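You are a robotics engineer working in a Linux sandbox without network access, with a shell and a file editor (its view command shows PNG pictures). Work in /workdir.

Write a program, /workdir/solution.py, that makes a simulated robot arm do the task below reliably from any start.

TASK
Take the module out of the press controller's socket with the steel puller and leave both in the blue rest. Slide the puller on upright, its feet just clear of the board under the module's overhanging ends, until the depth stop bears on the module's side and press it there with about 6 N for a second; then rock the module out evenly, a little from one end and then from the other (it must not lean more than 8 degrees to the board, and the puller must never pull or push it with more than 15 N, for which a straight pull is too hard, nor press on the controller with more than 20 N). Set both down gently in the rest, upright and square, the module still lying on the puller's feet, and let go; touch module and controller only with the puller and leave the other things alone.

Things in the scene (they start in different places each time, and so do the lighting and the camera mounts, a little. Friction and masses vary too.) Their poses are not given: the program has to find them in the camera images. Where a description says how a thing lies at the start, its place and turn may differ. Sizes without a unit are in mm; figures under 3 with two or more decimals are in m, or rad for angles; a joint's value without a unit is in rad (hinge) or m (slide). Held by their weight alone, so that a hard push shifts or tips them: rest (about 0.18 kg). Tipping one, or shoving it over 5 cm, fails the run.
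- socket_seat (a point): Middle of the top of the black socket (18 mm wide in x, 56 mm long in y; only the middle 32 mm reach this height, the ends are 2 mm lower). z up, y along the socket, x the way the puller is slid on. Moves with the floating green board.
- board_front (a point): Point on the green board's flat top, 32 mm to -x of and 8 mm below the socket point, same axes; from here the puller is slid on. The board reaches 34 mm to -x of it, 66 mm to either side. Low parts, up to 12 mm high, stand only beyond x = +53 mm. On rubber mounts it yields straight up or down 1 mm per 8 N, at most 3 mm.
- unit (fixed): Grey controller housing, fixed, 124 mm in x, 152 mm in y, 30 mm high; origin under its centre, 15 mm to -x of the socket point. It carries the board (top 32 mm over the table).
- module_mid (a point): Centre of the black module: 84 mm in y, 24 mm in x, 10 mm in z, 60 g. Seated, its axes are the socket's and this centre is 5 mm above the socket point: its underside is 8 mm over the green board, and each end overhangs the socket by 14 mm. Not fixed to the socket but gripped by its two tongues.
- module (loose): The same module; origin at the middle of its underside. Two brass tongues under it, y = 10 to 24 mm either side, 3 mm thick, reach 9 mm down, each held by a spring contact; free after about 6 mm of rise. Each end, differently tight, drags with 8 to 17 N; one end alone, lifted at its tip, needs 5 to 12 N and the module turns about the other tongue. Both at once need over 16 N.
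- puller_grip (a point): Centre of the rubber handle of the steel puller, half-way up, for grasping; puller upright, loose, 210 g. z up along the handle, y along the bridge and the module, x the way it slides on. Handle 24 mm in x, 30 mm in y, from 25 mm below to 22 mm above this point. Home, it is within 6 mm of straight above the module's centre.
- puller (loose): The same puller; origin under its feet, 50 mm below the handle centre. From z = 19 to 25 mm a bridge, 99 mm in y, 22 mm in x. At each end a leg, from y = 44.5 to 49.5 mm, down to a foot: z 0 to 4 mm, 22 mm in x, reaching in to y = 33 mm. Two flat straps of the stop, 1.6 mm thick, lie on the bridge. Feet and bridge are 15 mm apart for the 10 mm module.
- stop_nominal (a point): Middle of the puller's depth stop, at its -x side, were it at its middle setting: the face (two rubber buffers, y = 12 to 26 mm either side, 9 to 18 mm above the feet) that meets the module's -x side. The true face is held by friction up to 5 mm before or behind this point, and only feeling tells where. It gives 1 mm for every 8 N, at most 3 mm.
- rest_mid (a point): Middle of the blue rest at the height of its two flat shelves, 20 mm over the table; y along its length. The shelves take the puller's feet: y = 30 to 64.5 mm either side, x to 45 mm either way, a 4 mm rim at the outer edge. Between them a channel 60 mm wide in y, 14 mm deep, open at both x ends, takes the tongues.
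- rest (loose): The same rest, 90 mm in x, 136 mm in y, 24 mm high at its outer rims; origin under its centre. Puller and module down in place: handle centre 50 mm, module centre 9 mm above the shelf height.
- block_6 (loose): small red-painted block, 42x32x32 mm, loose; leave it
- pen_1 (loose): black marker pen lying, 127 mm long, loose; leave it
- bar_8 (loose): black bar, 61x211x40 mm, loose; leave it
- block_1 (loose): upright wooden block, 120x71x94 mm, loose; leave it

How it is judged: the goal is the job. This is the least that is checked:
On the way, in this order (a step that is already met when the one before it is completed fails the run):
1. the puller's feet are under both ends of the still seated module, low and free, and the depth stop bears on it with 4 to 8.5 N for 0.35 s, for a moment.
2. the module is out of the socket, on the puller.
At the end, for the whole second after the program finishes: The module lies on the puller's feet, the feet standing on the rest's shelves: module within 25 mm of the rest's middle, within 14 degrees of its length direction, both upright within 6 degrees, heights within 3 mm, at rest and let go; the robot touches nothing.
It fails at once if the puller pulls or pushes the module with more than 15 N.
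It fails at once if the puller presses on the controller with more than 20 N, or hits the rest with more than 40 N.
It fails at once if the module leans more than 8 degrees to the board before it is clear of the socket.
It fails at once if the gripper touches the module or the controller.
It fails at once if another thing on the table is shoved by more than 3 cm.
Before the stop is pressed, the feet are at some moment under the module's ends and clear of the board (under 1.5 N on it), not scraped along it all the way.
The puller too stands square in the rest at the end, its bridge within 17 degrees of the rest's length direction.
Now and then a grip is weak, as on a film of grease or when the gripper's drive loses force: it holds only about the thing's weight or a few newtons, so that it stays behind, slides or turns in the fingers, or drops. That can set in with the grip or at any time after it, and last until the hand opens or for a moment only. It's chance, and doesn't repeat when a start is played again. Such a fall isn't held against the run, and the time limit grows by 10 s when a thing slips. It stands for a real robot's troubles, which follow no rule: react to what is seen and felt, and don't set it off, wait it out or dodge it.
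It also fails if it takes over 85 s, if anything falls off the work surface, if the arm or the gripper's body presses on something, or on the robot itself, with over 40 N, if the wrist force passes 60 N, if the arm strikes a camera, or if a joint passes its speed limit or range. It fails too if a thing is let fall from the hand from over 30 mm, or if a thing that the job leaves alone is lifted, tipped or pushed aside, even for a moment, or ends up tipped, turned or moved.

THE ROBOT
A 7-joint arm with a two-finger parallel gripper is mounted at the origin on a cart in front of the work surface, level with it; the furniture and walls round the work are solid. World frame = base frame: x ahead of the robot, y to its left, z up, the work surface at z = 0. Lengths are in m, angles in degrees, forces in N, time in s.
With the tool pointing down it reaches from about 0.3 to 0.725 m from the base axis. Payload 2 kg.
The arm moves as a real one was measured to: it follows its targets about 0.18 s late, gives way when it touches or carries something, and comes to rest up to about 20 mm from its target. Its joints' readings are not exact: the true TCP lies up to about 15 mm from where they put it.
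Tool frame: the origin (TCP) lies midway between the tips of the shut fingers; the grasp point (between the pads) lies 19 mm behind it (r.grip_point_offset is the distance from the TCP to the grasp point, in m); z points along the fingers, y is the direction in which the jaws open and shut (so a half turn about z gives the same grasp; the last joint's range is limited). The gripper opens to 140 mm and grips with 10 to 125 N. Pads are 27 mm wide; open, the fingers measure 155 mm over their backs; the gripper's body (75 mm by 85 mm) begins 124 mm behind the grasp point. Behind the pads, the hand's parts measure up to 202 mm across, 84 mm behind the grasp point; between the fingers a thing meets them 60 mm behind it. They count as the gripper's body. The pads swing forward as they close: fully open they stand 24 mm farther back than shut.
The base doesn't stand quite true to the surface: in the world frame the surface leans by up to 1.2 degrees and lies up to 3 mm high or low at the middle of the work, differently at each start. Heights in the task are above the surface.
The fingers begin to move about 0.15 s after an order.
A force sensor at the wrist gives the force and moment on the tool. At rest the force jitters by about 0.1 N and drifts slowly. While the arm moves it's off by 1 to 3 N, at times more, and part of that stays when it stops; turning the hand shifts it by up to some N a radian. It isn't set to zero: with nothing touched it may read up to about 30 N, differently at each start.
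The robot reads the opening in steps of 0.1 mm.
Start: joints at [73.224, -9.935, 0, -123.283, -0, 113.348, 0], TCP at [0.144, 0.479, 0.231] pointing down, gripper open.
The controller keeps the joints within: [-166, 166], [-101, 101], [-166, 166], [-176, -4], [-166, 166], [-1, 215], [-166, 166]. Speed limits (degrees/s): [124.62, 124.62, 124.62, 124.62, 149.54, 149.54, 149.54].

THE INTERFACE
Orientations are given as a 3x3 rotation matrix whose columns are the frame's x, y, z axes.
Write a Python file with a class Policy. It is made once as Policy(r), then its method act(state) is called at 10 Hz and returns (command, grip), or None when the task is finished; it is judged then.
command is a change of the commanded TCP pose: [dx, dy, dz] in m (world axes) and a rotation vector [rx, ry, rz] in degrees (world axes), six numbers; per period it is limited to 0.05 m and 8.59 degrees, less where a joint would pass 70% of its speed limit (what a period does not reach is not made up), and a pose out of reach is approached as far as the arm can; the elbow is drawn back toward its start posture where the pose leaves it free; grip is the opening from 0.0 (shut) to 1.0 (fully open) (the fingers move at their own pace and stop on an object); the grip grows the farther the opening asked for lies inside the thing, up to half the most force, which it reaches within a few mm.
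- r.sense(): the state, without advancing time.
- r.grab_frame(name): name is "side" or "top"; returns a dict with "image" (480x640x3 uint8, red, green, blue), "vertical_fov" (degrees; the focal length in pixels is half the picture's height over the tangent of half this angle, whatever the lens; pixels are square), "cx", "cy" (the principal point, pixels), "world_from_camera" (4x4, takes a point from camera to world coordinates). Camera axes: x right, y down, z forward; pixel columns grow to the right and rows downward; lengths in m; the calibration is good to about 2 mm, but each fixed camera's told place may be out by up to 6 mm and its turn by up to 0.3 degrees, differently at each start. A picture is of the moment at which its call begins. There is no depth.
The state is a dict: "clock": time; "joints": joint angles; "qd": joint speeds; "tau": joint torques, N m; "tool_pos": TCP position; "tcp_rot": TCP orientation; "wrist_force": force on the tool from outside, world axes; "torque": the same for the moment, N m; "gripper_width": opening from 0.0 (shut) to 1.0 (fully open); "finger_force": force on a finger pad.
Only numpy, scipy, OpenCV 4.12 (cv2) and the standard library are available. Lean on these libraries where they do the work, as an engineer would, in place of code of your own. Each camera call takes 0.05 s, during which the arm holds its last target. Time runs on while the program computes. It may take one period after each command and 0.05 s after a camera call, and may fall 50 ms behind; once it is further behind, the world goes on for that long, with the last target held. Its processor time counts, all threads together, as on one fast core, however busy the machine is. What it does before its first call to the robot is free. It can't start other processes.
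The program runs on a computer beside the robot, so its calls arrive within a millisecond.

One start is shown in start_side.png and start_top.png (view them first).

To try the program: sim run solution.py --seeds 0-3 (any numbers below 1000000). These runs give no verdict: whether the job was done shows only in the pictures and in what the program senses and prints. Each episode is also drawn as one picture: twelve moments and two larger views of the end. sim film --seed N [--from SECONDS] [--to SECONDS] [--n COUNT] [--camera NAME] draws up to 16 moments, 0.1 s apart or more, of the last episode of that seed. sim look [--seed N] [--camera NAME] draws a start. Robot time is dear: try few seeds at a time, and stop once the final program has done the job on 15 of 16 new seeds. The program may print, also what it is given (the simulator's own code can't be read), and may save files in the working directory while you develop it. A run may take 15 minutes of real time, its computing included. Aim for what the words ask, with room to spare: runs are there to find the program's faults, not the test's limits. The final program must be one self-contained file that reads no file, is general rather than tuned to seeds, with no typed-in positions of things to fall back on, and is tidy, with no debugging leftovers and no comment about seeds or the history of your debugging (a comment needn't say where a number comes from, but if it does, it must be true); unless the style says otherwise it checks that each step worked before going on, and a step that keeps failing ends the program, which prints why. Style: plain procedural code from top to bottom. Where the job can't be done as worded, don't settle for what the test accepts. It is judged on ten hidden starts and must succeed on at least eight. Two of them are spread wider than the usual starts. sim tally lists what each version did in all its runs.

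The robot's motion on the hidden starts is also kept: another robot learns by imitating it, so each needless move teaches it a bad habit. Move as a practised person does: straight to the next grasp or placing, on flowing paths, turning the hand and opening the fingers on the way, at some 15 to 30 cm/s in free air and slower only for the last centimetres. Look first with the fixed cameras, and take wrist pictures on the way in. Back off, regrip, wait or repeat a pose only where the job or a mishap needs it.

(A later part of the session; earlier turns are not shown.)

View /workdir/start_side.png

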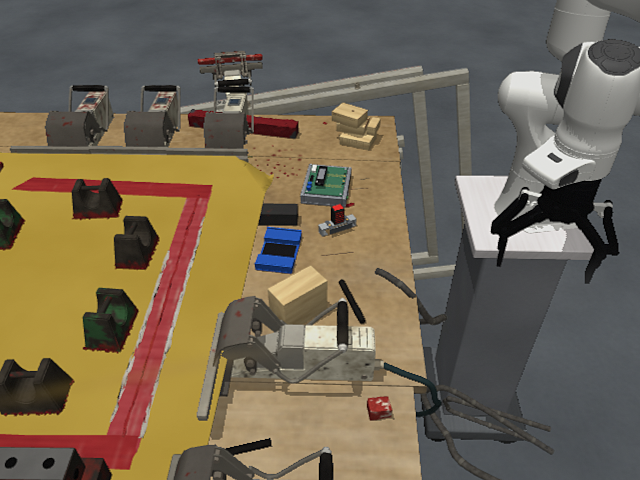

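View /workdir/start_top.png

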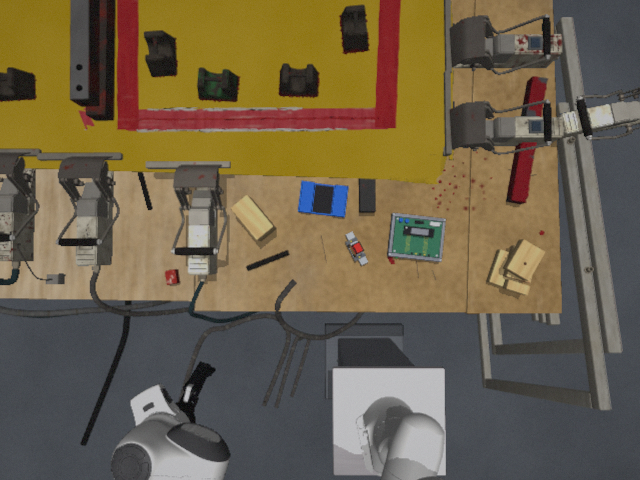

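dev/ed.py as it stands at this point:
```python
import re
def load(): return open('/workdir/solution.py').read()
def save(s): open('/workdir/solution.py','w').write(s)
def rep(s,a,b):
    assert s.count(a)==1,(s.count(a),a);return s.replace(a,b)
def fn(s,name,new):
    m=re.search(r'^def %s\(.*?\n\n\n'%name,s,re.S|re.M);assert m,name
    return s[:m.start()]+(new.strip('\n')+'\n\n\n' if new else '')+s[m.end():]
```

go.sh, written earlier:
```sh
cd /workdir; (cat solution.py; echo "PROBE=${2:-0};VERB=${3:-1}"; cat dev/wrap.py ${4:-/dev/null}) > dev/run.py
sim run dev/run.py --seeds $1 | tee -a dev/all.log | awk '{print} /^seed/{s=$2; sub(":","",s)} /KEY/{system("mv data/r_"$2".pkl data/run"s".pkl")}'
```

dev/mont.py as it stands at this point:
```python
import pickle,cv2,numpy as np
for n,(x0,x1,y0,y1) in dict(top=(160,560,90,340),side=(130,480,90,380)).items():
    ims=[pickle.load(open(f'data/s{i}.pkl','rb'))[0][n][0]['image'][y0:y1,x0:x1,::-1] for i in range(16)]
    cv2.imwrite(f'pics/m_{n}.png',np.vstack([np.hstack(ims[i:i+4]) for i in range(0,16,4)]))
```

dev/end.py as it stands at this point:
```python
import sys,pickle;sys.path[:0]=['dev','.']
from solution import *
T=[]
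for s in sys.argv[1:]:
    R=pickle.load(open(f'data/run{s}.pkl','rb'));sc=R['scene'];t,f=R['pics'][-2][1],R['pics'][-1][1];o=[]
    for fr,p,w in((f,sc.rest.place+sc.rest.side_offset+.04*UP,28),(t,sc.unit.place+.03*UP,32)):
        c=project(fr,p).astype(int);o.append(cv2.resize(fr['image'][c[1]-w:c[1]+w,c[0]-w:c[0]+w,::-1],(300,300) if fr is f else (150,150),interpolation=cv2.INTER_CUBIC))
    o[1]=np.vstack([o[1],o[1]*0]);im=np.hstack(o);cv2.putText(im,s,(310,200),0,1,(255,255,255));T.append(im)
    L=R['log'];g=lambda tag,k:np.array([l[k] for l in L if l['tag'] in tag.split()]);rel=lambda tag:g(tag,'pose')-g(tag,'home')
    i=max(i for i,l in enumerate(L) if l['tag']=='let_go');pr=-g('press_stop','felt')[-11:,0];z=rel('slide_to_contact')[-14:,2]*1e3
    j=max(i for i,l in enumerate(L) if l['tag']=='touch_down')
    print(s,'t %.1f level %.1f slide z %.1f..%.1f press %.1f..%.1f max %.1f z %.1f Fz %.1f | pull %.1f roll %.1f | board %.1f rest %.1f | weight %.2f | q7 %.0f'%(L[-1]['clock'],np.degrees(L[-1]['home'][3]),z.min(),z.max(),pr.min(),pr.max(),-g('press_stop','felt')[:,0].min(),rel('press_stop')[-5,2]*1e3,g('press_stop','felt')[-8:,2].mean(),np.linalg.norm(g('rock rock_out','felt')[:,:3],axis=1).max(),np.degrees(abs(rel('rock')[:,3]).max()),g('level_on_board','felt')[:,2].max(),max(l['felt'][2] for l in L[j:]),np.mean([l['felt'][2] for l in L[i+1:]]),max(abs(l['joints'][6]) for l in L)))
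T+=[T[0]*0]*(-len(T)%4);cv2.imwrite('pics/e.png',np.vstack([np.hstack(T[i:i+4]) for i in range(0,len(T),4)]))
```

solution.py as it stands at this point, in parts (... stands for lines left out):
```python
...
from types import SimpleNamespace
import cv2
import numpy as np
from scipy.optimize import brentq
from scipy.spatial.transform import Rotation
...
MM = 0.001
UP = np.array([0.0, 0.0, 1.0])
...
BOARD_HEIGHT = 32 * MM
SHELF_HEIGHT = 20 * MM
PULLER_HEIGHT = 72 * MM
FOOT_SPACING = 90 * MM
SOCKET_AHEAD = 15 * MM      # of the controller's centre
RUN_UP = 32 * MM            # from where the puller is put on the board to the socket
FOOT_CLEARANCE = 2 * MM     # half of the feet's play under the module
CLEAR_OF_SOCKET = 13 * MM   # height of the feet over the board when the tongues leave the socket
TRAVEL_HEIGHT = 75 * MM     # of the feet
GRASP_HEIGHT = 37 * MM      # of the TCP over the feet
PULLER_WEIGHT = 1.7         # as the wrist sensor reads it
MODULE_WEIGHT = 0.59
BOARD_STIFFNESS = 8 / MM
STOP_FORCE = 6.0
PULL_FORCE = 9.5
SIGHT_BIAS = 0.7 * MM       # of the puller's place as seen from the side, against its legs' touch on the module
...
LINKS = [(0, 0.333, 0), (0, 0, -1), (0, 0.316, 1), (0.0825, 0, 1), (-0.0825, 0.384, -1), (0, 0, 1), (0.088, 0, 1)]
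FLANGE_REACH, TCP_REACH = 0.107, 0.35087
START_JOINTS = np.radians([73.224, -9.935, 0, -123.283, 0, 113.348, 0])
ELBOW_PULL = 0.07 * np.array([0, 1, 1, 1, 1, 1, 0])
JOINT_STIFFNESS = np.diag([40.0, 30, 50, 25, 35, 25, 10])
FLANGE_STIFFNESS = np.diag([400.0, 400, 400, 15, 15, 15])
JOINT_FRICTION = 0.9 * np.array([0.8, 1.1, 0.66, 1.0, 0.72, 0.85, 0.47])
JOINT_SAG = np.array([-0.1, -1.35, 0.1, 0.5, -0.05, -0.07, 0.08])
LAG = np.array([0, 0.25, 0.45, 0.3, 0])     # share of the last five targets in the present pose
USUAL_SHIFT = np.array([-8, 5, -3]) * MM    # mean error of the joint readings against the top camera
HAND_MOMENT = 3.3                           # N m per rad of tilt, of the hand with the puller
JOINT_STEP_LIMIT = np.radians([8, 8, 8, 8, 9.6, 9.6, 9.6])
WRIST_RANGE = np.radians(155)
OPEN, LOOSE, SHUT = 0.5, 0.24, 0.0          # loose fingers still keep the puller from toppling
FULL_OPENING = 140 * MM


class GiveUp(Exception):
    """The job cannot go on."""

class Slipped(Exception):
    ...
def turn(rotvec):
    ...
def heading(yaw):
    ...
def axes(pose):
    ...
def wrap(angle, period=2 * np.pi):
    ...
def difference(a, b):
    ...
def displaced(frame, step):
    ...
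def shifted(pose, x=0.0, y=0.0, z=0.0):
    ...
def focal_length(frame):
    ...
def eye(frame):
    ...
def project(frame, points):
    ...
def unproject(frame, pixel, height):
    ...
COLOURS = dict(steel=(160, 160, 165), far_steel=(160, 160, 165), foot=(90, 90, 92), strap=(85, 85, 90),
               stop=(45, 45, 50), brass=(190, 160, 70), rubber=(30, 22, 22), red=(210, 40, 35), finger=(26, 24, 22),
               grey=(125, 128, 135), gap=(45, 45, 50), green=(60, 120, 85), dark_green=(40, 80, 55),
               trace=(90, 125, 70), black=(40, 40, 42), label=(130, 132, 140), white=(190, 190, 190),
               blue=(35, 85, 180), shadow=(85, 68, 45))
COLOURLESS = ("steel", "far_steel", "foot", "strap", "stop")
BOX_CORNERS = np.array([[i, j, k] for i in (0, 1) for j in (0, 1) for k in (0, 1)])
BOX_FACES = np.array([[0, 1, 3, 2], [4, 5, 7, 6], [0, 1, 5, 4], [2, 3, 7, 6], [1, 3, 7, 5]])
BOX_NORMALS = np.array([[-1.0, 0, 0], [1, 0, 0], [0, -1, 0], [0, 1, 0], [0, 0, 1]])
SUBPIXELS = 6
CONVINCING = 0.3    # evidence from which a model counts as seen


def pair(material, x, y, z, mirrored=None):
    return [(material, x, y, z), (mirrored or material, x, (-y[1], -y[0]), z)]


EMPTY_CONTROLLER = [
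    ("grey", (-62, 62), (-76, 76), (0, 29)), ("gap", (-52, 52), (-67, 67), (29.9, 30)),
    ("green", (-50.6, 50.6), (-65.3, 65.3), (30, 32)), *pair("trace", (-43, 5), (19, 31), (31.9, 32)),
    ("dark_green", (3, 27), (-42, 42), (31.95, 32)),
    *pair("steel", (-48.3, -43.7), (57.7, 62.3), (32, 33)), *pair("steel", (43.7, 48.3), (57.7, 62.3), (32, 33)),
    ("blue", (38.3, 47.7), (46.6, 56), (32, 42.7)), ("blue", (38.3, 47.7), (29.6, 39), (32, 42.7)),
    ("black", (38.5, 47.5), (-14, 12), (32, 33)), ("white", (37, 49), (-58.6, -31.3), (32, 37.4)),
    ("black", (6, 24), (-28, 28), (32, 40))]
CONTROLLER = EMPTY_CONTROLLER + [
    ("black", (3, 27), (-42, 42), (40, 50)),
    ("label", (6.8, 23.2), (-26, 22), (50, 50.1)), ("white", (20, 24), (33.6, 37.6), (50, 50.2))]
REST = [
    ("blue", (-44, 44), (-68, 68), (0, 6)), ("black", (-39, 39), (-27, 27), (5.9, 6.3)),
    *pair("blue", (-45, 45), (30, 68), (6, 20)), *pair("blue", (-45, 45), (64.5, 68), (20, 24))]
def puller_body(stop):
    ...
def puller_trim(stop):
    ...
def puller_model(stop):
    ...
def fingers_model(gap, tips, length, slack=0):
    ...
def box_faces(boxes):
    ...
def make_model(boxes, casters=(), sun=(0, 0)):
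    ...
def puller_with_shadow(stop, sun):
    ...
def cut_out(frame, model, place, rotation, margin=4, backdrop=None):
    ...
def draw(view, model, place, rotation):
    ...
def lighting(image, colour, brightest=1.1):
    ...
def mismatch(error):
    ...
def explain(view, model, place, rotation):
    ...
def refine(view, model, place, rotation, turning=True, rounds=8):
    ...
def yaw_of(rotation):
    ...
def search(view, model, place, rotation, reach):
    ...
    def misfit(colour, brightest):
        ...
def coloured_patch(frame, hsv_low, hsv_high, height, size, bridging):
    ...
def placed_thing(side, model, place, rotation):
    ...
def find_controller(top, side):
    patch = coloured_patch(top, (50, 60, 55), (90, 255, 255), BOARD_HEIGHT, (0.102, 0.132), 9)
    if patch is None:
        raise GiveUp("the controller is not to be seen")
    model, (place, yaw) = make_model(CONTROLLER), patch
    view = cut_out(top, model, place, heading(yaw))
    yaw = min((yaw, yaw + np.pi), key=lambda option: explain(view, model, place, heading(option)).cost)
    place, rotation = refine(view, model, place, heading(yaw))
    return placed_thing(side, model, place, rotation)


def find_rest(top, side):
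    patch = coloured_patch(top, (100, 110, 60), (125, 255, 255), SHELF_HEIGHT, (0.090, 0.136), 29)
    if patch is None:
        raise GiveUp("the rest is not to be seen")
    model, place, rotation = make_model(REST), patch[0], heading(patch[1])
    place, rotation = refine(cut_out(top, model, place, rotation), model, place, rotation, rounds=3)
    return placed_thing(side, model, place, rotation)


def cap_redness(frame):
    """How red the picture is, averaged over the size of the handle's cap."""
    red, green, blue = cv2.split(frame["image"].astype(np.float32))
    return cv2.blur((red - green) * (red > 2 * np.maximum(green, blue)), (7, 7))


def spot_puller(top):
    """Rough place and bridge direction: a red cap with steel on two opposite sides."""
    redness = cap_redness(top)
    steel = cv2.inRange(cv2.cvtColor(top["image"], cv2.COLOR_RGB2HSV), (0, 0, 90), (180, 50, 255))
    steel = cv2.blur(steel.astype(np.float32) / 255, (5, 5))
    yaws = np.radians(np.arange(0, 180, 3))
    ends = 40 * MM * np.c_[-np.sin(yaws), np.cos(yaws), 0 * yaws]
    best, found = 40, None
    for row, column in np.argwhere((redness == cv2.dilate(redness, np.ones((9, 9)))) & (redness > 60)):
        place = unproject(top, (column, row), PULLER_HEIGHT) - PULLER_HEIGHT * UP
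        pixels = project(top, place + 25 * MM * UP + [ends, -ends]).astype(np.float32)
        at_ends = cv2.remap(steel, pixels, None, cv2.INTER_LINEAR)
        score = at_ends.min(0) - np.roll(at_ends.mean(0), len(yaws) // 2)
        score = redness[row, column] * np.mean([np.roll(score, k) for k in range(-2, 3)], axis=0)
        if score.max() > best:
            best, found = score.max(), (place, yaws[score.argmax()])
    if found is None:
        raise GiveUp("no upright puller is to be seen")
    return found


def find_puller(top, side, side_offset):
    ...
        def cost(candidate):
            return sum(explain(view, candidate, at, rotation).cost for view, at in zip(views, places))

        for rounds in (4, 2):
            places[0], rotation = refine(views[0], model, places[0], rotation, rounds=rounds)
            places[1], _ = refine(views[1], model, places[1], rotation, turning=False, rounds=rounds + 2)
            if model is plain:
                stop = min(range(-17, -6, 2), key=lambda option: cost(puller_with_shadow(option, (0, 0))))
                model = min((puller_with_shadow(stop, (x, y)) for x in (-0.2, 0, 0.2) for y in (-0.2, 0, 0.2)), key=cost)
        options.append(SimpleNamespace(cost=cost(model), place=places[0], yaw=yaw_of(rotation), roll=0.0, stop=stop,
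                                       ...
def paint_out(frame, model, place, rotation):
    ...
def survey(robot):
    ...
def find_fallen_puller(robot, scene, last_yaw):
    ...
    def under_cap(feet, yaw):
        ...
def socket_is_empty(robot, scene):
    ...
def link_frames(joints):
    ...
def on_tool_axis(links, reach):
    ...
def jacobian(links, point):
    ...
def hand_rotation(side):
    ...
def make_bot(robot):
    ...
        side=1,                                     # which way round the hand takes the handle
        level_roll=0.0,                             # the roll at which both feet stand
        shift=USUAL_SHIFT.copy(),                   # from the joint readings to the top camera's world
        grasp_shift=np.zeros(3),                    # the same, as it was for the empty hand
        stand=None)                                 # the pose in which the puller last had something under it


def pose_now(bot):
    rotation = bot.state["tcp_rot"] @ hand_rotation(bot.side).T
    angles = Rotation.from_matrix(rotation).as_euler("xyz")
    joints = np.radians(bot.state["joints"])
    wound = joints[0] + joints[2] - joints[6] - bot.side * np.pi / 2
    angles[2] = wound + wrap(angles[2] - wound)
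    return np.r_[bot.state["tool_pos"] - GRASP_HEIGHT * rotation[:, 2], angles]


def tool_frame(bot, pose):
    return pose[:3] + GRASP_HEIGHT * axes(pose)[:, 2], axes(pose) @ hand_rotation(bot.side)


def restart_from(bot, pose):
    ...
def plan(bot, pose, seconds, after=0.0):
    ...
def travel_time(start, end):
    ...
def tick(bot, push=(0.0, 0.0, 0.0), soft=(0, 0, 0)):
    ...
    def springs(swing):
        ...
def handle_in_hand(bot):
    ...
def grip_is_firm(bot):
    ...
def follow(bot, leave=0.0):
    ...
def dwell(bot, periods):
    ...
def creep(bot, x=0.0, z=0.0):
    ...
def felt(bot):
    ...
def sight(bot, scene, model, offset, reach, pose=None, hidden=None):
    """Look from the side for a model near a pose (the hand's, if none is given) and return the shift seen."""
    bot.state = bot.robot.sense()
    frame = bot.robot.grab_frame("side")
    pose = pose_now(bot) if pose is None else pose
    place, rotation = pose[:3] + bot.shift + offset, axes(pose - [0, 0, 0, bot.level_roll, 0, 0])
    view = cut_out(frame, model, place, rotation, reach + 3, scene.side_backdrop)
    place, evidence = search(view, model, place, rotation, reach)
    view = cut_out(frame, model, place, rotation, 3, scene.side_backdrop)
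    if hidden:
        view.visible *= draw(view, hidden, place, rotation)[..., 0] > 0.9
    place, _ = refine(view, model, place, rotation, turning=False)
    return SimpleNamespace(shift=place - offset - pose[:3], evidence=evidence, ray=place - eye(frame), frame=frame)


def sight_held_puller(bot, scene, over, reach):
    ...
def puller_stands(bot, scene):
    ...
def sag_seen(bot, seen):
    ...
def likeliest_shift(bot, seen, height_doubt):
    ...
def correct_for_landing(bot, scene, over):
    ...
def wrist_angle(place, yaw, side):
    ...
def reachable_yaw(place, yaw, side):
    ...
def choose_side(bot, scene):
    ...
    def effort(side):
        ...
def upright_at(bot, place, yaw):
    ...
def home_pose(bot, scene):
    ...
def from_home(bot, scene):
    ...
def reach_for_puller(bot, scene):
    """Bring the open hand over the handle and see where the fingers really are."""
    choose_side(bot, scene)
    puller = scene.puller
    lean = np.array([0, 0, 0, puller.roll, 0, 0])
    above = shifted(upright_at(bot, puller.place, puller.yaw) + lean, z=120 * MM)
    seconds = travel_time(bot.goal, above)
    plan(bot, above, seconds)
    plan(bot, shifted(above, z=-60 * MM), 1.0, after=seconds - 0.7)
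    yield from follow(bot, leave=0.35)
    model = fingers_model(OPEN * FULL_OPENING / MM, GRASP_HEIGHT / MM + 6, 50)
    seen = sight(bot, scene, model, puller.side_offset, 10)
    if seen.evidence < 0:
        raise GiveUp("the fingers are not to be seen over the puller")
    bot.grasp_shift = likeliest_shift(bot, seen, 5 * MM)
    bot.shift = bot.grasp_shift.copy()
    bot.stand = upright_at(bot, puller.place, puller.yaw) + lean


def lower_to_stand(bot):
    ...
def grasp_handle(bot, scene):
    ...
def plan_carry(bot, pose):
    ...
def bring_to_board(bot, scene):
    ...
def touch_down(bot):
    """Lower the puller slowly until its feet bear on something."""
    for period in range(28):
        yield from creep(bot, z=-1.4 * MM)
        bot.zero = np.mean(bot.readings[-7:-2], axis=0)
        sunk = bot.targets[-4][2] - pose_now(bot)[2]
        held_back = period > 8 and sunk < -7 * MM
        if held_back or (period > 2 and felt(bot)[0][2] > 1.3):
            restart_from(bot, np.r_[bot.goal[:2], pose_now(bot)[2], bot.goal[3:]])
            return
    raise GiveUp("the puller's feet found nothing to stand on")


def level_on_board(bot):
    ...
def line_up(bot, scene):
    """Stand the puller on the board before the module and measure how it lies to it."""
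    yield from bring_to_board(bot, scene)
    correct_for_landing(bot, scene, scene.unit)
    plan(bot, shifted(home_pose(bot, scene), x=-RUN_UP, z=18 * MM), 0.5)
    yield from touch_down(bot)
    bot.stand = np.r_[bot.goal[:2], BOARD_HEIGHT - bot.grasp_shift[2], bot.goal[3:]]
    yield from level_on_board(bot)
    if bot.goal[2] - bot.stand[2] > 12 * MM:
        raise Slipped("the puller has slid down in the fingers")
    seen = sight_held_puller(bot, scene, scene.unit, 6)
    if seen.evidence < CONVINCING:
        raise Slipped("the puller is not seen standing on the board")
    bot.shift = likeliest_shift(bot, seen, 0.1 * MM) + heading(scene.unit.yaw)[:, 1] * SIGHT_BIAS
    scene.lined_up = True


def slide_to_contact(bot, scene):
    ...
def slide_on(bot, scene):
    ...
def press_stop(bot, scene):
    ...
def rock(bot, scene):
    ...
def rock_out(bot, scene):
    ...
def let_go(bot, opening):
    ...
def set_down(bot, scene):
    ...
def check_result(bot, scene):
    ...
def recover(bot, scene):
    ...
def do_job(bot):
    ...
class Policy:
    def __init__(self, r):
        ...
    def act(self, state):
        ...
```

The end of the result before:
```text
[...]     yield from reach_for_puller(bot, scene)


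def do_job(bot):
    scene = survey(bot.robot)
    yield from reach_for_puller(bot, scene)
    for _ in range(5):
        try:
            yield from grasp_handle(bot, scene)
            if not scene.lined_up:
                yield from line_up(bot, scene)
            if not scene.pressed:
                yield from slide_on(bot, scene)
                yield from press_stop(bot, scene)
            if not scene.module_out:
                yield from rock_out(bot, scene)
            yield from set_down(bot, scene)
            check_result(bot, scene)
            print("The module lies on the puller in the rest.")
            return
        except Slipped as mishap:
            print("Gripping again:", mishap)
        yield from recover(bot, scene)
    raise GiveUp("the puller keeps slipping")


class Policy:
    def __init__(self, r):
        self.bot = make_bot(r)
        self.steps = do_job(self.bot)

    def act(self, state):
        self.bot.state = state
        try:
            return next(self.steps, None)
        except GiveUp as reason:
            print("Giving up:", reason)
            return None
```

```bash
cd /workdir; python3 - <<'E'
import sys;sys.path.insert(0,'/workdir/dev')
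from ed import *
s=load()
s=rep(s,"ray=place - eye(frame), frame=frame)","ray=place - eye(frame))")
s=rep(s,'''        sunk = bot.targets[-4][2] - pose_now(bot)[2]
        held_back = period > 8 and sunk < -7 * MM
''','''        held_back = period > 8 and pose_now(bot)[2] - bot.targets[-4][2] > 7 * MM
''')
s=rep(s,'''    if seen.evidence < CONVINCING:
        raise Slipped''','''    if seen.evidence < PLAUSIBLE:
        raise Slipped''')
s=rep(s,"seen.evidence < 0:","seen.evidence < PLAUSIBLE:")
s=rep(s,"counts as seen\n","counts as seen\nPLAUSIBLE = 0.0     # the same, for a thing already known to be about there\n")
s=rep(s,"                model = min((puller_with_shadow(stop, (x, y)) for x in (-0.2, 0, 0.2) for y in (-0.2, 0, 0.2)), key=cost)\n","                suns = [(x, y) for x in (-0.2, 0, 0.2) for y in (-0.2, 0, 0.2)]\n                model = min((puller_with_shadow(stop, sun) for sun in suns), key=cost)\n")
s=rep(s,"# loose fingers still keep the puller from toppling","# loose fingers slide along the handle and steady it")
save(s)
E
cat > dev/t8.py <<'E'
import sys,pickle;sys.path[:0]=['dev','.']
from solution import *
from multiprocessing import Pool
def one(i):
    if i<16: fr={k:v[0] for k,v in pickle.load(open(f'data/s{i}.pkl','rb'))[0].items()}
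    else: fr={n:f for n,f,_ in pickle.load(open(f'data/run{i}.pkl','rb'))['pics'][:2]}
    o=[];b=None
    for g,h in((1,0),(.72,0),(1.3,0),([1.08,1,.9],0),([.92,1,1.08],0),(.95,14)):
        try: s=survey(SimpleNamespace(grab_frame=lambda n:dict(fr[n],image=np.clip(fr[n]['image']*np.array(g,float)+h,0,255).astype(np.uint8))))
        except GiveUp as e: o.append(str(e));continue
        v=np.r_[s.unit.place+s.unit.side_offset,s.rest.place,s.puller.place]*1e3;b=b or (v,s.puller.yaw);d=abs(v-b[0])
        o.append('%.1f/%.1f/%.0f'%(d[:3].max(),d[3:].max(),abs(np.degrees(wrap(s.puller.yaw-b[1])))))
    return i,o[1:]
for r in Pool(4).map(one,range(26)): print(*r)
E
OMP_NUM_THREADS=1 python3 dev/t8.py
```

```text
0 ['0.1/0.1/0', '0.1/0.1/0', '0.1/0.1/0', '0.1/0.0/0', '0.1/0.1/0']
1 ['0.0/0.4/0', '0.1/0.2/0', '0.0/0.3/0', '0.0/0.3/0', '0.0/0.3/0']
2 ['0.1/0.1/0', '0.0/0.1/0', '0.0/0.1/0', '0.0/0.1/0', '0.0/0.1/0']
3 ['0.0/0.1/0', '0.0/0.1/0', '0.0/0.0/0', '0.0/0.1/0', '0.0/0.1/0']
4 ['0.1/0.1/0', '0.1/0.1/0', '0.0/0.0/0', '0.0/0.0/0', '0.0/0.0/0']
5 ['0.1/0.1/0', '0.1/0.4/0', '0.1/0.1/0', '0.0/0.1/0', '0.0/0.0/0']
6 ['0.1/0.1/0', '0.0/0.1/0', '0.0/0.1/0', '0.0/0.0/0', '0.0/0.0/0']
7 ['0.0/0.1/0', '0.1/0.2/0', '0.0/0.3/0', '0.0/0.1/0', '0.0/0.1/0']
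8 ['0.1/0.1/0', '0.1/0.1/0', '0.0/0.0/0', 'no upright puller is to be seen', '0.0/0.0/0']
9 ['0.1/0.4/0', '0.0/0.4/0', '0.1/0.1/0', '0.0/0.2/0', '0.0/0.1/0']
10 ['0.0/0.1/0', '0.0/0.2/0', '0.0/0.2/0', '0.1/0.1/0', '0.0/0.1/0']
11 ['0.0/0.2/0', '0.1/0.1/0', '0.0/0.1/0', '0.0/0.1/0', '0.0/0.0/0']
12 ['0.0/0.1/0', '0.1/0.0/0', '0.0/0.0/0', '0.0/0.2/0', '0.0/0.1/0']
13 ['0.1/0.3/0', '0.1/0.5/0', '0.0/0.1/0', '0.1/0.2/0', '0.0/0.0/0']
14 ['0.0/0.1/0', '0.0/0.1/0', '0.0/0.1/0', '0.1/0.1/0', '0.1/0.0/0']
15 ['0.1/0.1/0', '0.0/0.1/0', '0.0/0.2/0', '0.0/0.1/0', '0.0/0.1/0']
16 ['0.0/0.1/0', '0.1/0.1/0', '0.0/0.1/0', '0.0/0.0/0', '0.0/0.1/0']
17 ['0.2/0.2/0', '0.0/0.1/0', 'no upright puller is to be seen', '0.0/0.0/0', '0.0/0.0/0']
18 ['0.0/0.2/0', '0.0/0.1/0', '0.0/0.3/0', '0.0/0.2/0', '0.0/0.1/0']
19 ['0.0/0.2/0', '0.0/0.1/0', '0.0/0.3/0', '0.0/0.6/0', '0.0/0.1/0']
20 ['0.1/0.1/0', '0.0/0.1/0', 'the controller is not to be seen', '0.0/0.3/0', 'the controller is not to be seen']
21 ['0.0/0.1/0', '0.1/0.1/0', '0.0/0.2/0', '0.0/0.1/0', '0.0/0.1/0']
22 ['0.0/0.2/0', '0.1/0.2/0', '0.0/0.0/0', '0.0/0.1/0', '0.0/0.0/0']
23 ['0.0/0.1/0', '0.2/0.1/0', '0.0/0.1/0', '0.0/0.1/0', '0.1/0.1/0']
24 ['0.1/0.1/0', '0.1/0.2/0', '0.0/0.1/0', '0.0/0.0/0', '0.0/0.0/0']
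25 ['0.1/0.1/0', '0.1/0.2/0', '0.0/0.1/0', '0.1/0.0/0', '0.0/0.0/0']
```

```bash
cd /workdir; python3 - <<'E'
import sys;sys.path.insert(0,'/workdir/dev')
from ed import *
s=load()
s=rep(s,"(50, 60, 55), (90, 255, 255)","(42, 35, 50), (92, 255, 255)")
s=rep(s,"(100, 110, 60)","(100, 85, 60)")
s=rep(s,"(0, 0, 90), (180, 50, 255)","(0, 0, 85), (180, 70, 255)")
s=rep(s,"red > 2 * np","red > 1.8 * np")
s=rep(s,"best, found = 40, None","best, found = 30, None").replace("redness > 60","redness > 50")
save(s)
E
sed -i 's/(.95,14))/(.95,14),(.9,25),(.62,0))/' dev/t8.py; OMP_NUM_THREADS=1 python3 dev/t8.py
```

```text
0 ['0.1/0.1/0', '0.1/0.1/0', '0.1/0.1/0', '0.1/0.0/0', '0.0/0.0/0', '0.1/0.1/0', '0.1/0.2/0']
1 ['0.0/0.4/0', '0.1/0.2/0', '0.0/0.0/0', '0.0/0.3/0', '0.0/0.2/0', '0.0/0.1/0', '0.1/0.5/0']
2 ['0.2/0.1/0', '0.1/0.1/0', '0.1/0.1/0', '0.1/0.1/0', '0.0/0.0/0', '0.1/0.0/0', '0.2/0.1/0']
3 ['0.0/0.2/0', '0.0/0.1/0', '0.0/0.1/0', '0.0/0.1/0', '0.0/0.1/0', '0.0/0.1/0', '0.0/0.2/0']
4 ['0.1/0.1/0', '0.1/0.1/0', '0.0/0.1/0', '0.1/0.1/0', '0.1/0.0/0', '0.1/0.1/0', '0.1/0.1/0']
5 ['0.1/0.1/0', '0.1/0.4/0', '0.0/0.1/0', '0.0/0.1/0', '0.0/0.0/0', '0.1/0.1/0', '0.2/0.2/0']
6 ['0.0/0.2/0', '0.0/0.1/0', '0.0/0.1/0', '0.0/0.0/0', '0.0/0.0/0', '0.0/0.0/0', '0.0/0.2/0']
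7 ['0.0/0.2/0', '0.0/0.2/0', '0.0/0.1/0', '0.0/0.0/0', '0.0/0.1/0', '0.0/0.1/0', '0.1/0.3/0']
8 ['0.1/0.1/0', '0.1/0.1/0', '0.1/0.0/0', '0.0/0.0/0', '0.0/0.0/0', '0.0/0.1/0', '0.0/0.1/0']
9 ['0.1/0.4/0', '0.0/0.4/0', '0.1/0.2/0', '0.0/0.1/0', '0.0/0.2/0', '0.1/0.2/0', '0.0/0.7/0']
10 ['0.0/0.1/0', '0.0/0.2/0', '0.0/0.1/0', '0.1/0.1/0', '0.0/0.0/0', '0.0/0.0/0', '0.0/0.1/0']
11 ['0.1/0.3/0', '0.1/0.1/0', '0.1/0.1/0', '0.0/0.3/0', '0.0/0.1/0', '0.0/0.2/0', '0.0/0.4/0']
12 ['0.1/0.1/0', '0.1/0.2/0', '0.0/0.1/0', '0.0/0.1/0', '0.0/0.1/0', '0.0/0.0/0', '0.1/0.1/0']
13 ['0.1/0.3/0', '0.1/0.4/0', '0.0/0.2/0', '0.1/0.3/0', '0.0/0.3/0', '0.0/0.1/0', '0.1/0.3/0']
14 ['0.1/0.1/0', '0.0/0.1/0', '0.1/0.1/0', '0.0/0.0/0', '0.1/0.1/0', '0.1/0.1/0', '0.0/0.2/0']
15 ['0.1/0.2/0', '0.1/0.2/0', '0.0/0.1/0', '0.0/0.2/0', '0.0/0.0/0', '0.0/0.1/0', '0.1/0.2/0']
16 ['0.0/0.1/0', '0.1/0.2/0', '0.0/0.1/0', '0.0/0.1/0', '0.0/0.1/0', '0.0/0.1/0', '0.1/0.2/0']
17 ['0.2/0.2/0', '0.0/0.2/0', '0.0/0.0/0', '0.1/0.0/0', '0.0/0.0/0', '0.0/0.1/0', '0.3/0.3/0']
18 ['0.0/0.3/0', '0.1/0.1/0', '0.0/0.2/0', '0.0/0.1/0', '0.0/0.2/0', '0.0/0.1/0', '0.0/0.4/0']
19 ['0.0/0.1/0', '0.0/0.1/0', '0.0/0.5/0', '0.1/0.0/0', '0.0/0.0/0', '0.0/0.4/0', '0.1/0.2/0']
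20 ['0.1/0.1/0', '0.1/0.1/0', '0.0/0.1/0', '0.0/0.0/0', '0.0/0.1/0', '0.0/0.3/0', '0.1/0.4/0']
21 ['0.0/0.1/0', '0.1/0.1/0', '0.0/0.2/0', '0.0/0.2/0', '0.0/0.2/0', '0.1/0.1/0', '0.0/0.1/0']
22 ['0.0/0.2/0', '0.1/0.2/0', '0.0/0.0/0', '0.0/0.1/0', '0.0/0.1/0', '0.0/0.2/0', '0.1/0.3/0']
23 ['0.0/0.1/0', '0.2/0.1/0', '0.0/0.1/0', '0.0/0.1/0', '0.1/0.1/0', '0.1/0.2/0', 'no upright puller is to be seen']
24 ['0.1/0.1/0', '0.1/0.2/0', '0.0/0.0/0', '0.0/0.0/0', '0.0/0.1/0', '0.0/0.0/0', '0.1/0.2/0']
25 ['0.1/0.1/0', '0.1/0.1/0', '0.0/0.1/0', '0.0/0.3/0', '0.0/0.0/0', '0.0/0.0/0', 'no upright puller is to be seen']
```

```bash
cd /workdir; bash dev/go.sh 100-107 0 0 | grep -v drawn; python3 dev/end.py $(seq 100 107)
```

View /workdir/pics/e.png

```text
seed 100: ran (26.76 s, 0.41 s of it while the program computed)
  peaks (forces smoothed over 0.04 s; joint_speed as a share of its limit): {'wrist_N': 12.27, 'joint_speed': 0.56}
  printed:
    KEY 0.443192 unit [0.58 0.2  0.  ] -1 puller [0.52 0.   0.  ] 119 -9 rest [ 0.57 -0.23  0.  ]
     contact -1.7 (expected -3) [-1.35  0.43  0.62] [-0.2  -0.14 -0.01]
    The module lies on the puller in the rest.
seed 101: ran (28.05 s, 0.4 s of it while the program computed)
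  peaks (forces smoothed over 0.04 s; joint_speed as a share of its limit): {'wrist_N': 12.21, 'joint_speed': 0.56}
  printed:
    KEY 0.412881 unit [ 0.55 -0.16  0.  ] 3 puller [0.5 0.  0. ] -133 -9 rest [0.49 0.17 0.  ]
     contact -2.6 (expected -3) [-1.24 -0.17  0.84] [-0.04 -0.02  0.  ]
    The module lies on the puller in the rest.
seed 102: ran (25.67 s, 0.42 s of it while the program computed)
  peaks (forces smoothed over 0.04 s; joint_speed as a share of its limit): {'wrist_N': 12.49, 'joint_speed': 0.46}
  printed:
    KEY 0.464586 unit [ 0.5  -0.11  0.  ] -12 puller [0.49 0.11 0.  ] 127 -11 rest [0.57 0.26 0.  ]
     contact -1.0 (expected -1) [-1.29  0.17  0.62] [-0.08 -0.12 -0.01]
    The module lies on the puller in the rest.
seed 103: ran (25.97 s, 0.32 s of it while the program computed)
  peaks (forces smoothed over 0.04 s; joint_speed as a share of its limit): {'wrist_N': 11.02, 'joint_speed': 0.56}
  printed:
    KEY 0.432669 unit [ 0.52 -0.11  0.  ] 14 puller [0.52 0.06 0.  ] -92 -11 rest [0.62 0.24 0.  ]
     contact 0.8 (expected -1) [-1.5  -0.46  0.38] [ 0.06 -0.05  0.  ]
    The module lies on the puller in the rest.
seed 104: ran (25.82 s, 0.37 s of it while the program computed)
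  peaks (forces smoothed over 0.04 s; joint_speed as a share of its limit): {'wrist_N': 12.37, 'joint_speed': 0.31}
  printed:
    KEY 0.447355 unit [0.55 0.26 0.  ] -8 puller [ 0.43 -0.02  0.  ] -31 -13 rest [ 0.54 -0.15  0.  ]
     contact 2.1 (expected 1) [-1.47 -0.01  0.36] [-0.01 -0.   -0.03]
    The module lies on the puller in the rest.
seed 105: ran (29.22 s, 0.27 s of it while the program computed)
  peaks (forces smoothed over 0.04 s; joint_speed as a share of its limit): {'wrist_N': 12.11, 'joint_speed': 0.45}
  printed:
    KEY 0.458945 unit [ 0.55 -0.08  0.  ] -0 puller [0.4  0.15 0.  ] 155 -11 rest [0.61 0.27 0.  ]
    Gripping again: the grip gave way on lifting
     contact 0.6 (expected -1) [-1.66 -0.02  0.58] [-0.01 -0.05  0.  ]
    The module lies on the puller in the rest.
seed 106: ran (26.79 s, 0.34 s of it while the program computed)
  peaks (forces smoothed over 0.04 s; joint_speed as a share of its limit): {'wrist_N': 12.07, 'joint_speed': 0.55}
  printed:
    KEY 0.408701 unit [ 0.52 -0.15  0.  ] -7 puller [ 0.57 -0.02  0.  ] -113 -9 rest [0.57 0.29 0.  ]
     contact -4.5 (expected -3) [-1.47 -0.08  0.36] [-0.01 -0.07 -0.  ]
    The module lies on the puller in the rest.
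seed 107: ran (26.56 s, 0.31 s of it while the program computed)
  peaks (forces smoothed over 0.04 s; joint_speed as a share of its limit): {'wrist_N': 11.84, 'joint_speed': 0.49}
  printed:
    KEY 0.444679 unit [0.47 0.13 0.  ] 9 puller [ 0.56 -0.    0.  ] -127 -7 rest [ 0.47 -0.17  0.  ]
     contact -3.3 (expected -5) [-1.4   0.42  0.79] [-0.04 -0.02 -0.04]
    The module lies on the puller in the rest.
8 run
100 t 25.2 level -0.8 slide z 1.7..2.7 press 1.9..6.1 max 6.1 z 2.0 Fz 1.5 | pull 10.1 roll 2.8 | board 8.5 rest 4.7 | weight 2.42 | q7 114
101 t 26.4 level -5.0 slide z 1.8..2.0 press 2.0..6.6 max 6.6 z 2.1 Fz 1.3 | pull 10.5 roll 2.7 | board 8.0 rest 4.0 | weight 2.42 | q7 112
102 t 24.1 level 0.8 slide z 1.7..2.1 press 4.7..5.9 max 5.9 z 2.0 Fz 0.9 | pull 10.6 roll 2.6 | board 7.8 rest 6.1 | weight 2.28 | q7 109
103 t 24.4 level -3.7 slide z 1.8..2.0 press 1.7..6.1 max 6.1 z 2.0 Fz 0.9 | pull 9.2 roll 2.7 | board 8.3 rest 3.3 | weight 2.10 | q7 118
104 t 24.2 level -0.0 slide z 1.8..2.0 press 2.2..6.3 max 6.3 z 2.0 Fz 1.2 | pull 10.6 roll 2.8 | board 7.9 rest 3.8 | weight 2.04 | q7 122
105 t 27.6 level -1.7 slide z 1.7..2.0 press 2.2..6.2 max 6.2 z 2.1 Fz 1.0 | pull 10.2 roll 2.7 | board 7.7 rest 4.7 | weight 2.19 | q7 111
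106 t 25.2 level -2.6 slide z 1.4..2.0 press 2.0..6.4 max 6.4 z 2.1 Fz 1.0 | pull 10.3 roll 2.7 | board 8.0 rest 6.5 | weight 2.16 | q7 99
107 t 25.0 level -2.9 slide z 1.7..2.4 press 1.9..6.4 max 6.4 z 2.1 Fz 1.0 | pull 9.8 roll 2.7 | board 8.5 rest 4.2 | weight 2.54 | q7 126
```

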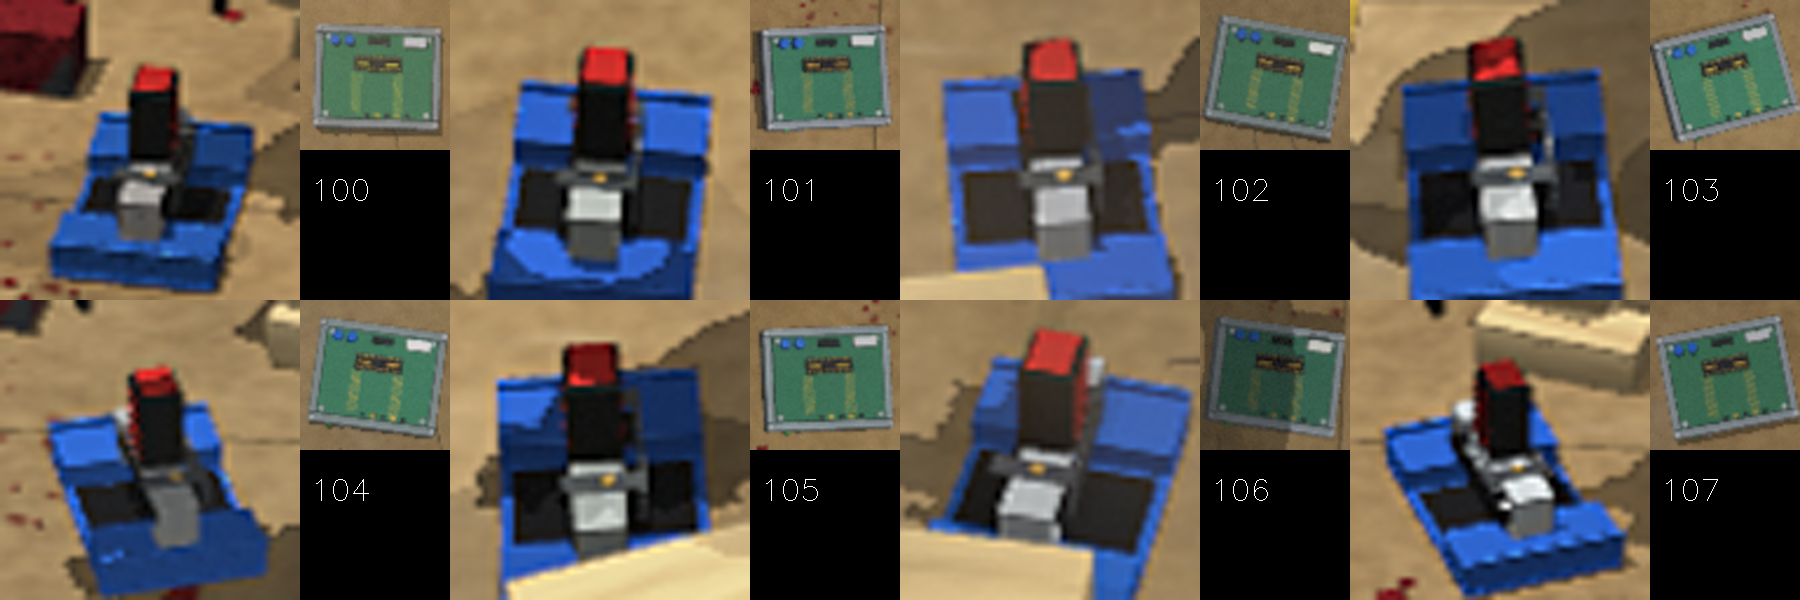

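```bash
cd /workdir; cat > dev/t9.py <<'E'
import sys,pickle,numpy as np
A=[];b=[]
for s in [*range(2,22),23,24,*range(100,108)]:
    R=pickle.load(open(f'data/run{s}.pkl','rb'));L=R['log']
    if s==19: continue
    g=next(l for l in L if l['finger_force']>10);h=next(l for l in L if l['tag']=='slide_on')
    ax=lambda l:(lambda a:np.array([np.cos(a),np.sin(a)]))(l['pose'][5]-np.arctan2(l['pose'][1],l['pose'][0]))
    A.append(ax(g)-ax(h));b.append(np.degrees(h['home'][3]-g['pose'][3]))
x=np.linalg.lstsq(A,b,rcond=None)[0];print(x,np.sqrt(np.mean(np.square(b))),np.std(A@x-b))
E
python3 dev/t9.py; python3 - <<'E'
import sys;sys.path.insert(0,'/workdir/dev')
from ed import *
s=load()
s=rep(s,"HAND_MOMENT =","USUAL_TILT = np.radians([0.6, 1.6, 0])      # mean tilt of the hand from its readings, for the arm pointing along x\nHAND_MOMENT =")
s=rep(s,'''def pose_now(bot):
    rotation = bot.state["tcp_rot"] @''','''def unread_tilt(place):
    """The rotation from the hand's attitude by the joint readings to its true one."""
    return turn(heading(np.arctan2(place[1], place[0])) @ USUAL_TILT)


def pose_now(bot):
    rotation = unread_tilt(bot.state["tool_pos"]) @ bot.state["tcp_rot"] @''')
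s=rep(s,"[:, 2], axes(pose) @ hand_rotation","[:, 2], unread_tilt(pose).T @ axes(pose) @ hand_rotation")
save(s)
E
bash dev/go.sh 101-103 1 0 | grep -v drawn; python3 dev/end.py 101 102 103
```

```text
[1.12060143 1.42344011] 2.4002173902441806 0.9859963382229778
seed 101: ran (32.62 s, 0.37 s of it while the program computed)
  peaks (forces smoothed over 0.04 s; joint_speed as a share of its limit): {'wrist_N': 11.62, 'joint_speed': 0.57}
  printed:
    KEY 0.412881 unit [ 0.55 -0.16  0.  ] 3 puller [0.5 0.  0. ] -133 -9 rest [0.49 0.17 0.  ]
     contact -3.3 (expected -3) [-1.37 -0.06  0.73] [-0.05  0.03 -0.  ]
    PROBE [ 2.16 -3.36] centre -0.60 true shift [-6.55  7.34 -4.1 ]
    The module lies on the puller in the rest.
seed 102: ran (29.9 s, 0.35 s of it while the program computed)
  peaks (forces smoothed over 0.04 s; joint_speed as a share of its limit): {'wrist_N': 12.29, 'joint_speed': 0.46}
  printed:
    KEY 0.464586 unit [ 0.5  -0.11  0.  ] -12 puller [0.49 0.11 0.  ] 127 -11 rest [0.57 0.26 0.  ]
     contact -1.0 (expected -1) [-1.69  0.01  0.3 ] [-0.02 -0.16 -0.01]
    PROBE [ 3.04 -2.44] centre 0.30 true shift [-1.37 11.19  0.99]
    The module lies on the puller in the rest.
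seed 103: ran (29.36 s, 0.31 s of it while the program computed)
  peaks (forces smoothed over 0.04 s; joint_speed as a share of its limit): {'wrist_N': 11.13, 'joint_speed': 0.56}
  printed:
    KEY 0.432669 unit [ 0.52 -0.11  0.  ] 14 puller [0.52 0.06 0.  ] -92 -11 rest [0.62 0.24 0.  ]
     contact 0.8 (expected -1) [-1.77 -0.18  0.76] [ 0.06 -0.22 -0.01]
    PROBE [ 2.26 -3.15] centre -0.44 true shift [-7.06 21.31 -3.74]
    The module lies on the puller in the rest.
3 run
101 t 31.0 level -2.3 slide z 1.6..2.0 press 4.6..6.2 max 6.2 z 2.7 Fz 0.8 | pull 9.9 roll 2.7 | board 8.0 rest 4.1 | weight 2.64 | q7 111
102 t 28.3 level 0.4 slide z 1.7..2.0 press 0.6..6.0 max 6.0 z 2.3 Fz 0.5 | pull 10.5 roll 2.6 | board 8.5 rest 6.6 | weight 2.19 | q7 110
103 t 27.8 level -0.6 slide z 1.8..1.9 press 1.2..6.3 max 6.3 z 2.7 Fz 1.0 | pull 9.5 roll 2.7 | board 8.1 rest 5.4 | weight 2.11 | q7 119
```

```bash
cd /workdir; sed -i 's/np.radians(\[0.6, 1.6, 0\])/np.radians([1.1, 1.4, 0])/' solution.py; md5sum solution.py; bash dev/go.sh 200-215 0 0 | grep -v -e drawn -e printed | sed 's/(forces smoothed.*limit)//'; python3 dev/end.py $(seq 200 215)
```

View /workdir/pics/e.png

```text
6d9a0b96e9e014ce4ea95b3d1cc7969a  solution.py
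seed 200: ran (25.14 s, 0.29 s of it while the program computed)
  peaks : {'wrist_N': 12.09, 'joint_speed': 0.54}
    KEY 0.430263 unit [0.58 0.18 0.  ] -13 puller [0.44 0.09 0.  ] -178 -15 rest [ 0.5  -0.07  0.  ]
     contact 3.1 (expected 3) [-1.3   0.01  0.3 ] [-0.03  0.03 -0.03]
    The module lies on the puller in the rest.
seed 201: ran (27.04 s, 0.29 s of it while the program computed)
  peaks : {'wrist_N': 12.11, 'joint_speed': 0.51}
    KEY 0.415203 unit [0.51 0.17 0.  ] 4 puller [0.43 0.01 0.  ] -165 -11 rest [ 0.54 -0.15  0.  ]
     contact -0.1 (expected -1) [-1.11  0.15  0.43] [-0.08  0.02 -0.01]
    The module lies on the puller in the rest.
seed 202: ran (24.51 s, 0.36 s of it while the program computed)
  peaks : {'wrist_N': 11.76, 'joint_speed': 0.34}
    KEY 0.466855 unit [ 0.52 -0.12  0.  ] -10 puller [0.52 0.06 0.  ] -31 -11 rest [0.5  0.27 0.  ]
     contact 0.2 (expected -1) [-1.56 -0.01  0.57] [-0.04 -0.03 -0.02]
    The module lies on the puller in the rest.
seed 203: ran (24.17 s, 0.32 s of it while the program computed)
  peaks : {'wrist_N': 11.85, 'joint_speed': 0.53}
    KEY 0.421726 unit [0.48 0.15 0.  ] 3 puller [ 0.44 -0.03  0.  ] 77 -9 rest [ 0.55 -0.21  0.  ]
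     contact -3.2 (expected -3) [-1.13 -0.02  0.14] [-0.01 -0.08 -0.01]
    The module lies on the puller in the rest.
seed 204: ran (25.04 s, 0.39 s of it while the program computed)
  peaks : {'wrist_N': 12.18, 'joint_speed': 0.54}
    KEY 0.429624 unit [0.5  0.12 0.  ] -11 puller [ 0.48 -0.06  0.  ] 71 -9 rest [ 0.54 -0.2   0.  ]
     contact -2.8 (expected -3) [-1.29  0.35  0.91] [-0.13 -0.06 -0.03]
    The module lies on the puller in the rest.
seed 205: ran (25.43 s, 0.38 s of it while the program computed)
  peaks : {'wrist_N': 11.27, 'joint_speed': 0.44}
    KEY 0.427424 unit [ 0.47 -0.19  0.  ] -11 puller [0.41 0.09 0.  ] 156 -15 rest [0.58 0.16 0.  ]
     contact 3.1 (expected 3) [-1.23 -0.1   0.55] [-0.01  0.04 -0.02]
    The module lies on the puller in the rest.
seed 206: ran (24.17 s, 0.33 s of it while the program computed)
  peaks : {'wrist_N': 11.95, 'joint_speed': 0.52}
    KEY 0.427468 unit [0.58 0.17 0.  ] -7 puller [0.5  0.03 0.  ] 38 -9 rest [ 0.59 -0.14  0.  ]
     contact -2.3 (expected -3) [-1.54 -0.02  0.33] [-0.01 -0.18 -0.02]
    The module lies on the puller in the rest.
seed 207: ran (24.8 s, 0.35 s of it while the program computed)
  peaks : {'wrist_N': 11.93, 'joint_speed': 0.47}
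    KEY 0.447662 unit [0.55 0.21 0.  ] 3 puller [0.51 0.03 0.  ] -114 -13 rest [ 0.5  -0.18  0.  ]
     contact 1.0 (expected 1) [-1.3  -0.25  0.43] [ 0.07 -0.11 -0.03]
    The module lies on the puller in the rest.
seed 208: ran (26.1 s, 0.35 s of it while the program computed)
  peaks : {'wrist_N': 12.13, 'joint_speed': 0.28}
    KEY 0.472905 unit [0.54 0.22 0.  ] 2 puller [ 0.52 -0.08  0.  ] 16 -9 rest [ 0.57 -0.22  0.  ]
     contact -2.9 (expected -3) [-1.37 -0.06  0.54] [-0.01 -0.   -0.02]
    The module lies on the puller in the rest.
seed 209: ran (25.36 s, 0.41 s of it while the program computed)
  peaks : {'wrist_N': 12.31, 'joint_speed': 0.53}
    KEY 0.451756 unit [ 0.43 -0.13  0.  ] -20 puller [0.51 0.   0.  ] -120 -9 rest [0.5  0.14 0.  ]
     contact -1.6 (expected -3) [-1.11  0.02  0.99] [-0.02  0.1  -0.04]
    The module lies on the puller in the rest.
seed 210: ran (24.47 s, 0.33 s of it while the program computed)
  peaks : {'wrist_N': 11.43, 'joint_speed': 0.35}
    KEY 0.435115 unit [ 0.5  -0.16  0.  ] -8 puller [0.44 0.03 0.  ] 61 -13 rest [0.52 0.23 0.  ]
     contact 0.6 (expected 1) [-1.17  0.06  0.27] [-0.06 -0.03 -0.01]
    The module lies on the puller in the rest.
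seed 211: ran (24.04 s, 0.29 s of it while the program computed)
  peaks : {'wrist_N': 12.51, 'joint_speed': 0.46}
    KEY 0.451214 unit [ 0.53 -0.14  0.  ] 20 puller [0.45 0.03 0.  ] -13 -15 rest [0.6  0.18 0.  ]
     contact 3.6 (expected 3) [-1.23  0.23  0.55] [-0.09 -0.01 -0.01]
    The module lies on the puller in the rest.
seed 212: ran (8.67 s, 0.57 s of it while the program computed)
  peaks : {'wrist_N': 8.24, 'joint_speed': 0.38}
    KEY 0.407328 unit [ 0.45 -0.17  0.  ] 11 puller [0.44 0.05 0.  ] -78 -15 rest [0.63 0.27 0.  ]
    Gripping again: the fingers got no firm hold of the handle
    Giving up: the puller fell and is not on its feet
seed 213: ran (26.29 s, 0.34 s of it while the program computed)
  peaks : {'wrist_N': 12.17, 'joint_speed': 0.23}
    KEY 0.435284 unit [0.59 0.27 0.  ] 5 puller [ 0.49 -0.04  0.  ] -47 -9 rest [ 0.56 -0.17  0.  ]
     contact -3.1 (expected -3) [-1.67  0.06  0.52] [-0.08 -0.11 -0.02]
    The module lies on the puller in the rest.
seed 214: ran (26.42 s, 0.38 s of it while the program computed)
  peaks : {'wrist_N': 12.51, 'joint_speed': 0.56}
    KEY 0.429224 unit [0.54 0.23 0.  ] -15 puller [ 0.43 -0.06  0.  ] 52 -15 rest [ 0.57 -0.2   0.  ]
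     contact 2.9 (expected 3) [-1.1   0.28  0.4 ] [-0.14  0.   -0.02]
    The module lies on the puller in the rest.
seed 215: ran (5.08 s, 0.33 s of it while the program computed)
  peaks : {'wrist_N': 0.91, 'joint_speed': 0.24}
    KEY 0.472452 unit [0.59 0.18 0.  ] -10 puller [ 0.47 -0.1   0.  ] 143 -11 rest [ 0.59 -0.07  0.  ]
    Giving up: the fingers are not to be seen over the puller
16 run
200 t 23.5 level -0.0 slide z 1.8..2.0 press 1.7..6.4 max 6.4 z 2.0 Fz 1.2 | pull 10.3 roll 2.8 | board 8.1 rest 8.8 | weight 2.11 | q7 101
201 t 25.4 level 1.4 slide z 1.8..2.0 press 1.6..6.1 max 6.1 z 1.9 Fz 0.9 | pull 10.3 roll 2.7 | board 7.8 rest 5.5 | weight 2.44 | q7 111
202 t 22.9 level 0.1 slide z 1.7..2.0 press 2.0..6.2 max 6.2 z 2.0 Fz 0.8 | pull 9.8 roll 2.7 | board 8.4 rest 6.8 | weight 2.11 | q7 96
203 t 22.6 level -0.0 slide z 1.7..3.1 press 4.6..6.0 max 6.0 z 1.9 Fz 0.6 | pull 10.2 roll 2.7 | board 7.3 rest 6.5 | weight 2.52 | q7 108
204 t 23.4 level -0.0 slide z 1.7..2.0 press 1.9..6.0 max 6.0 z 1.9 Fz 1.0 | pull 10.2 roll 2.7 | board 8.5 rest 7.8 | weight 2.20 | q7 119
205 t 23.8 level 0.0 slide z 1.7..2.0 press 1.8..6.0 max 6.0 z 2.0 Fz 0.4 | pull 9.5 roll 2.7 | board 7.5 rest 5.3 | weight 2.38 | q7 128
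206 t 22.6 level -0.0 slide z 1.7..2.9 press 1.7..6.2 max 6.2 z 2.1 Fz 1.3 | pull 10.2 roll 2.7 | board 7.7 rest 4.4 | weight 2.51 | q7 117
207 t 23.2 level 0.9 slide z 1.7..2.0 press 1.8..6.3 max 6.3 z 2.0 Fz 1.2 | pull 10.2 roll 2.7 | board 8.6 rest 4.0 | weight 2.13 | q7 102
208 t 24.5 level -0.2 slide z 1.7..2.6 press 1.9..6.1 max 6.1 z 2.0 Fz 1.4 | pull 10.1 roll 2.7 | board 8.2 rest 7.9 | weight 2.17 | q7 114
209 t 23.8 level 0.2 slide z 1.7..1.9 press 1.6..5.8 max 5.8 z 2.0 Fz 0.7 | pull 10.2 roll 2.7 | board 7.4 rest 4.1 | weight 2.61 | q7 89
210 t 22.9 level -0.6 slide z 1.7..2.0 press 1.9..6.1 max 6.1 z 2.0 Fz 1.1 | pull 9.5 roll 2.7 | board 8.2 rest 6.9 | weight 2.57 | q7 110
211 t 22.4 level -0.0 slide z 1.8..2.0 press 1.9..5.8 max 5.8 z 2.0 Fz 1.1 | pull 10.6 roll 2.7 | board 7.8 rest 5.8 | weight 2.36 | q7 126
Traceback (most recent call last):
  File "/workdir/dev/end.py", line 10, in <module>
    i=max(i for i,l in enumerate(L) if l['tag']=='let_go');pr=-g('press_stop','felt')[-11:,0];z=rel('slide_to_contact')[-14:,2]*1e3
                                                               ~~~~~~~~~~~~~~~~~~~~~~^^^^^^^^
IndexError: too many indices for array: array is 1-dimensional, but 2 were indexed
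```

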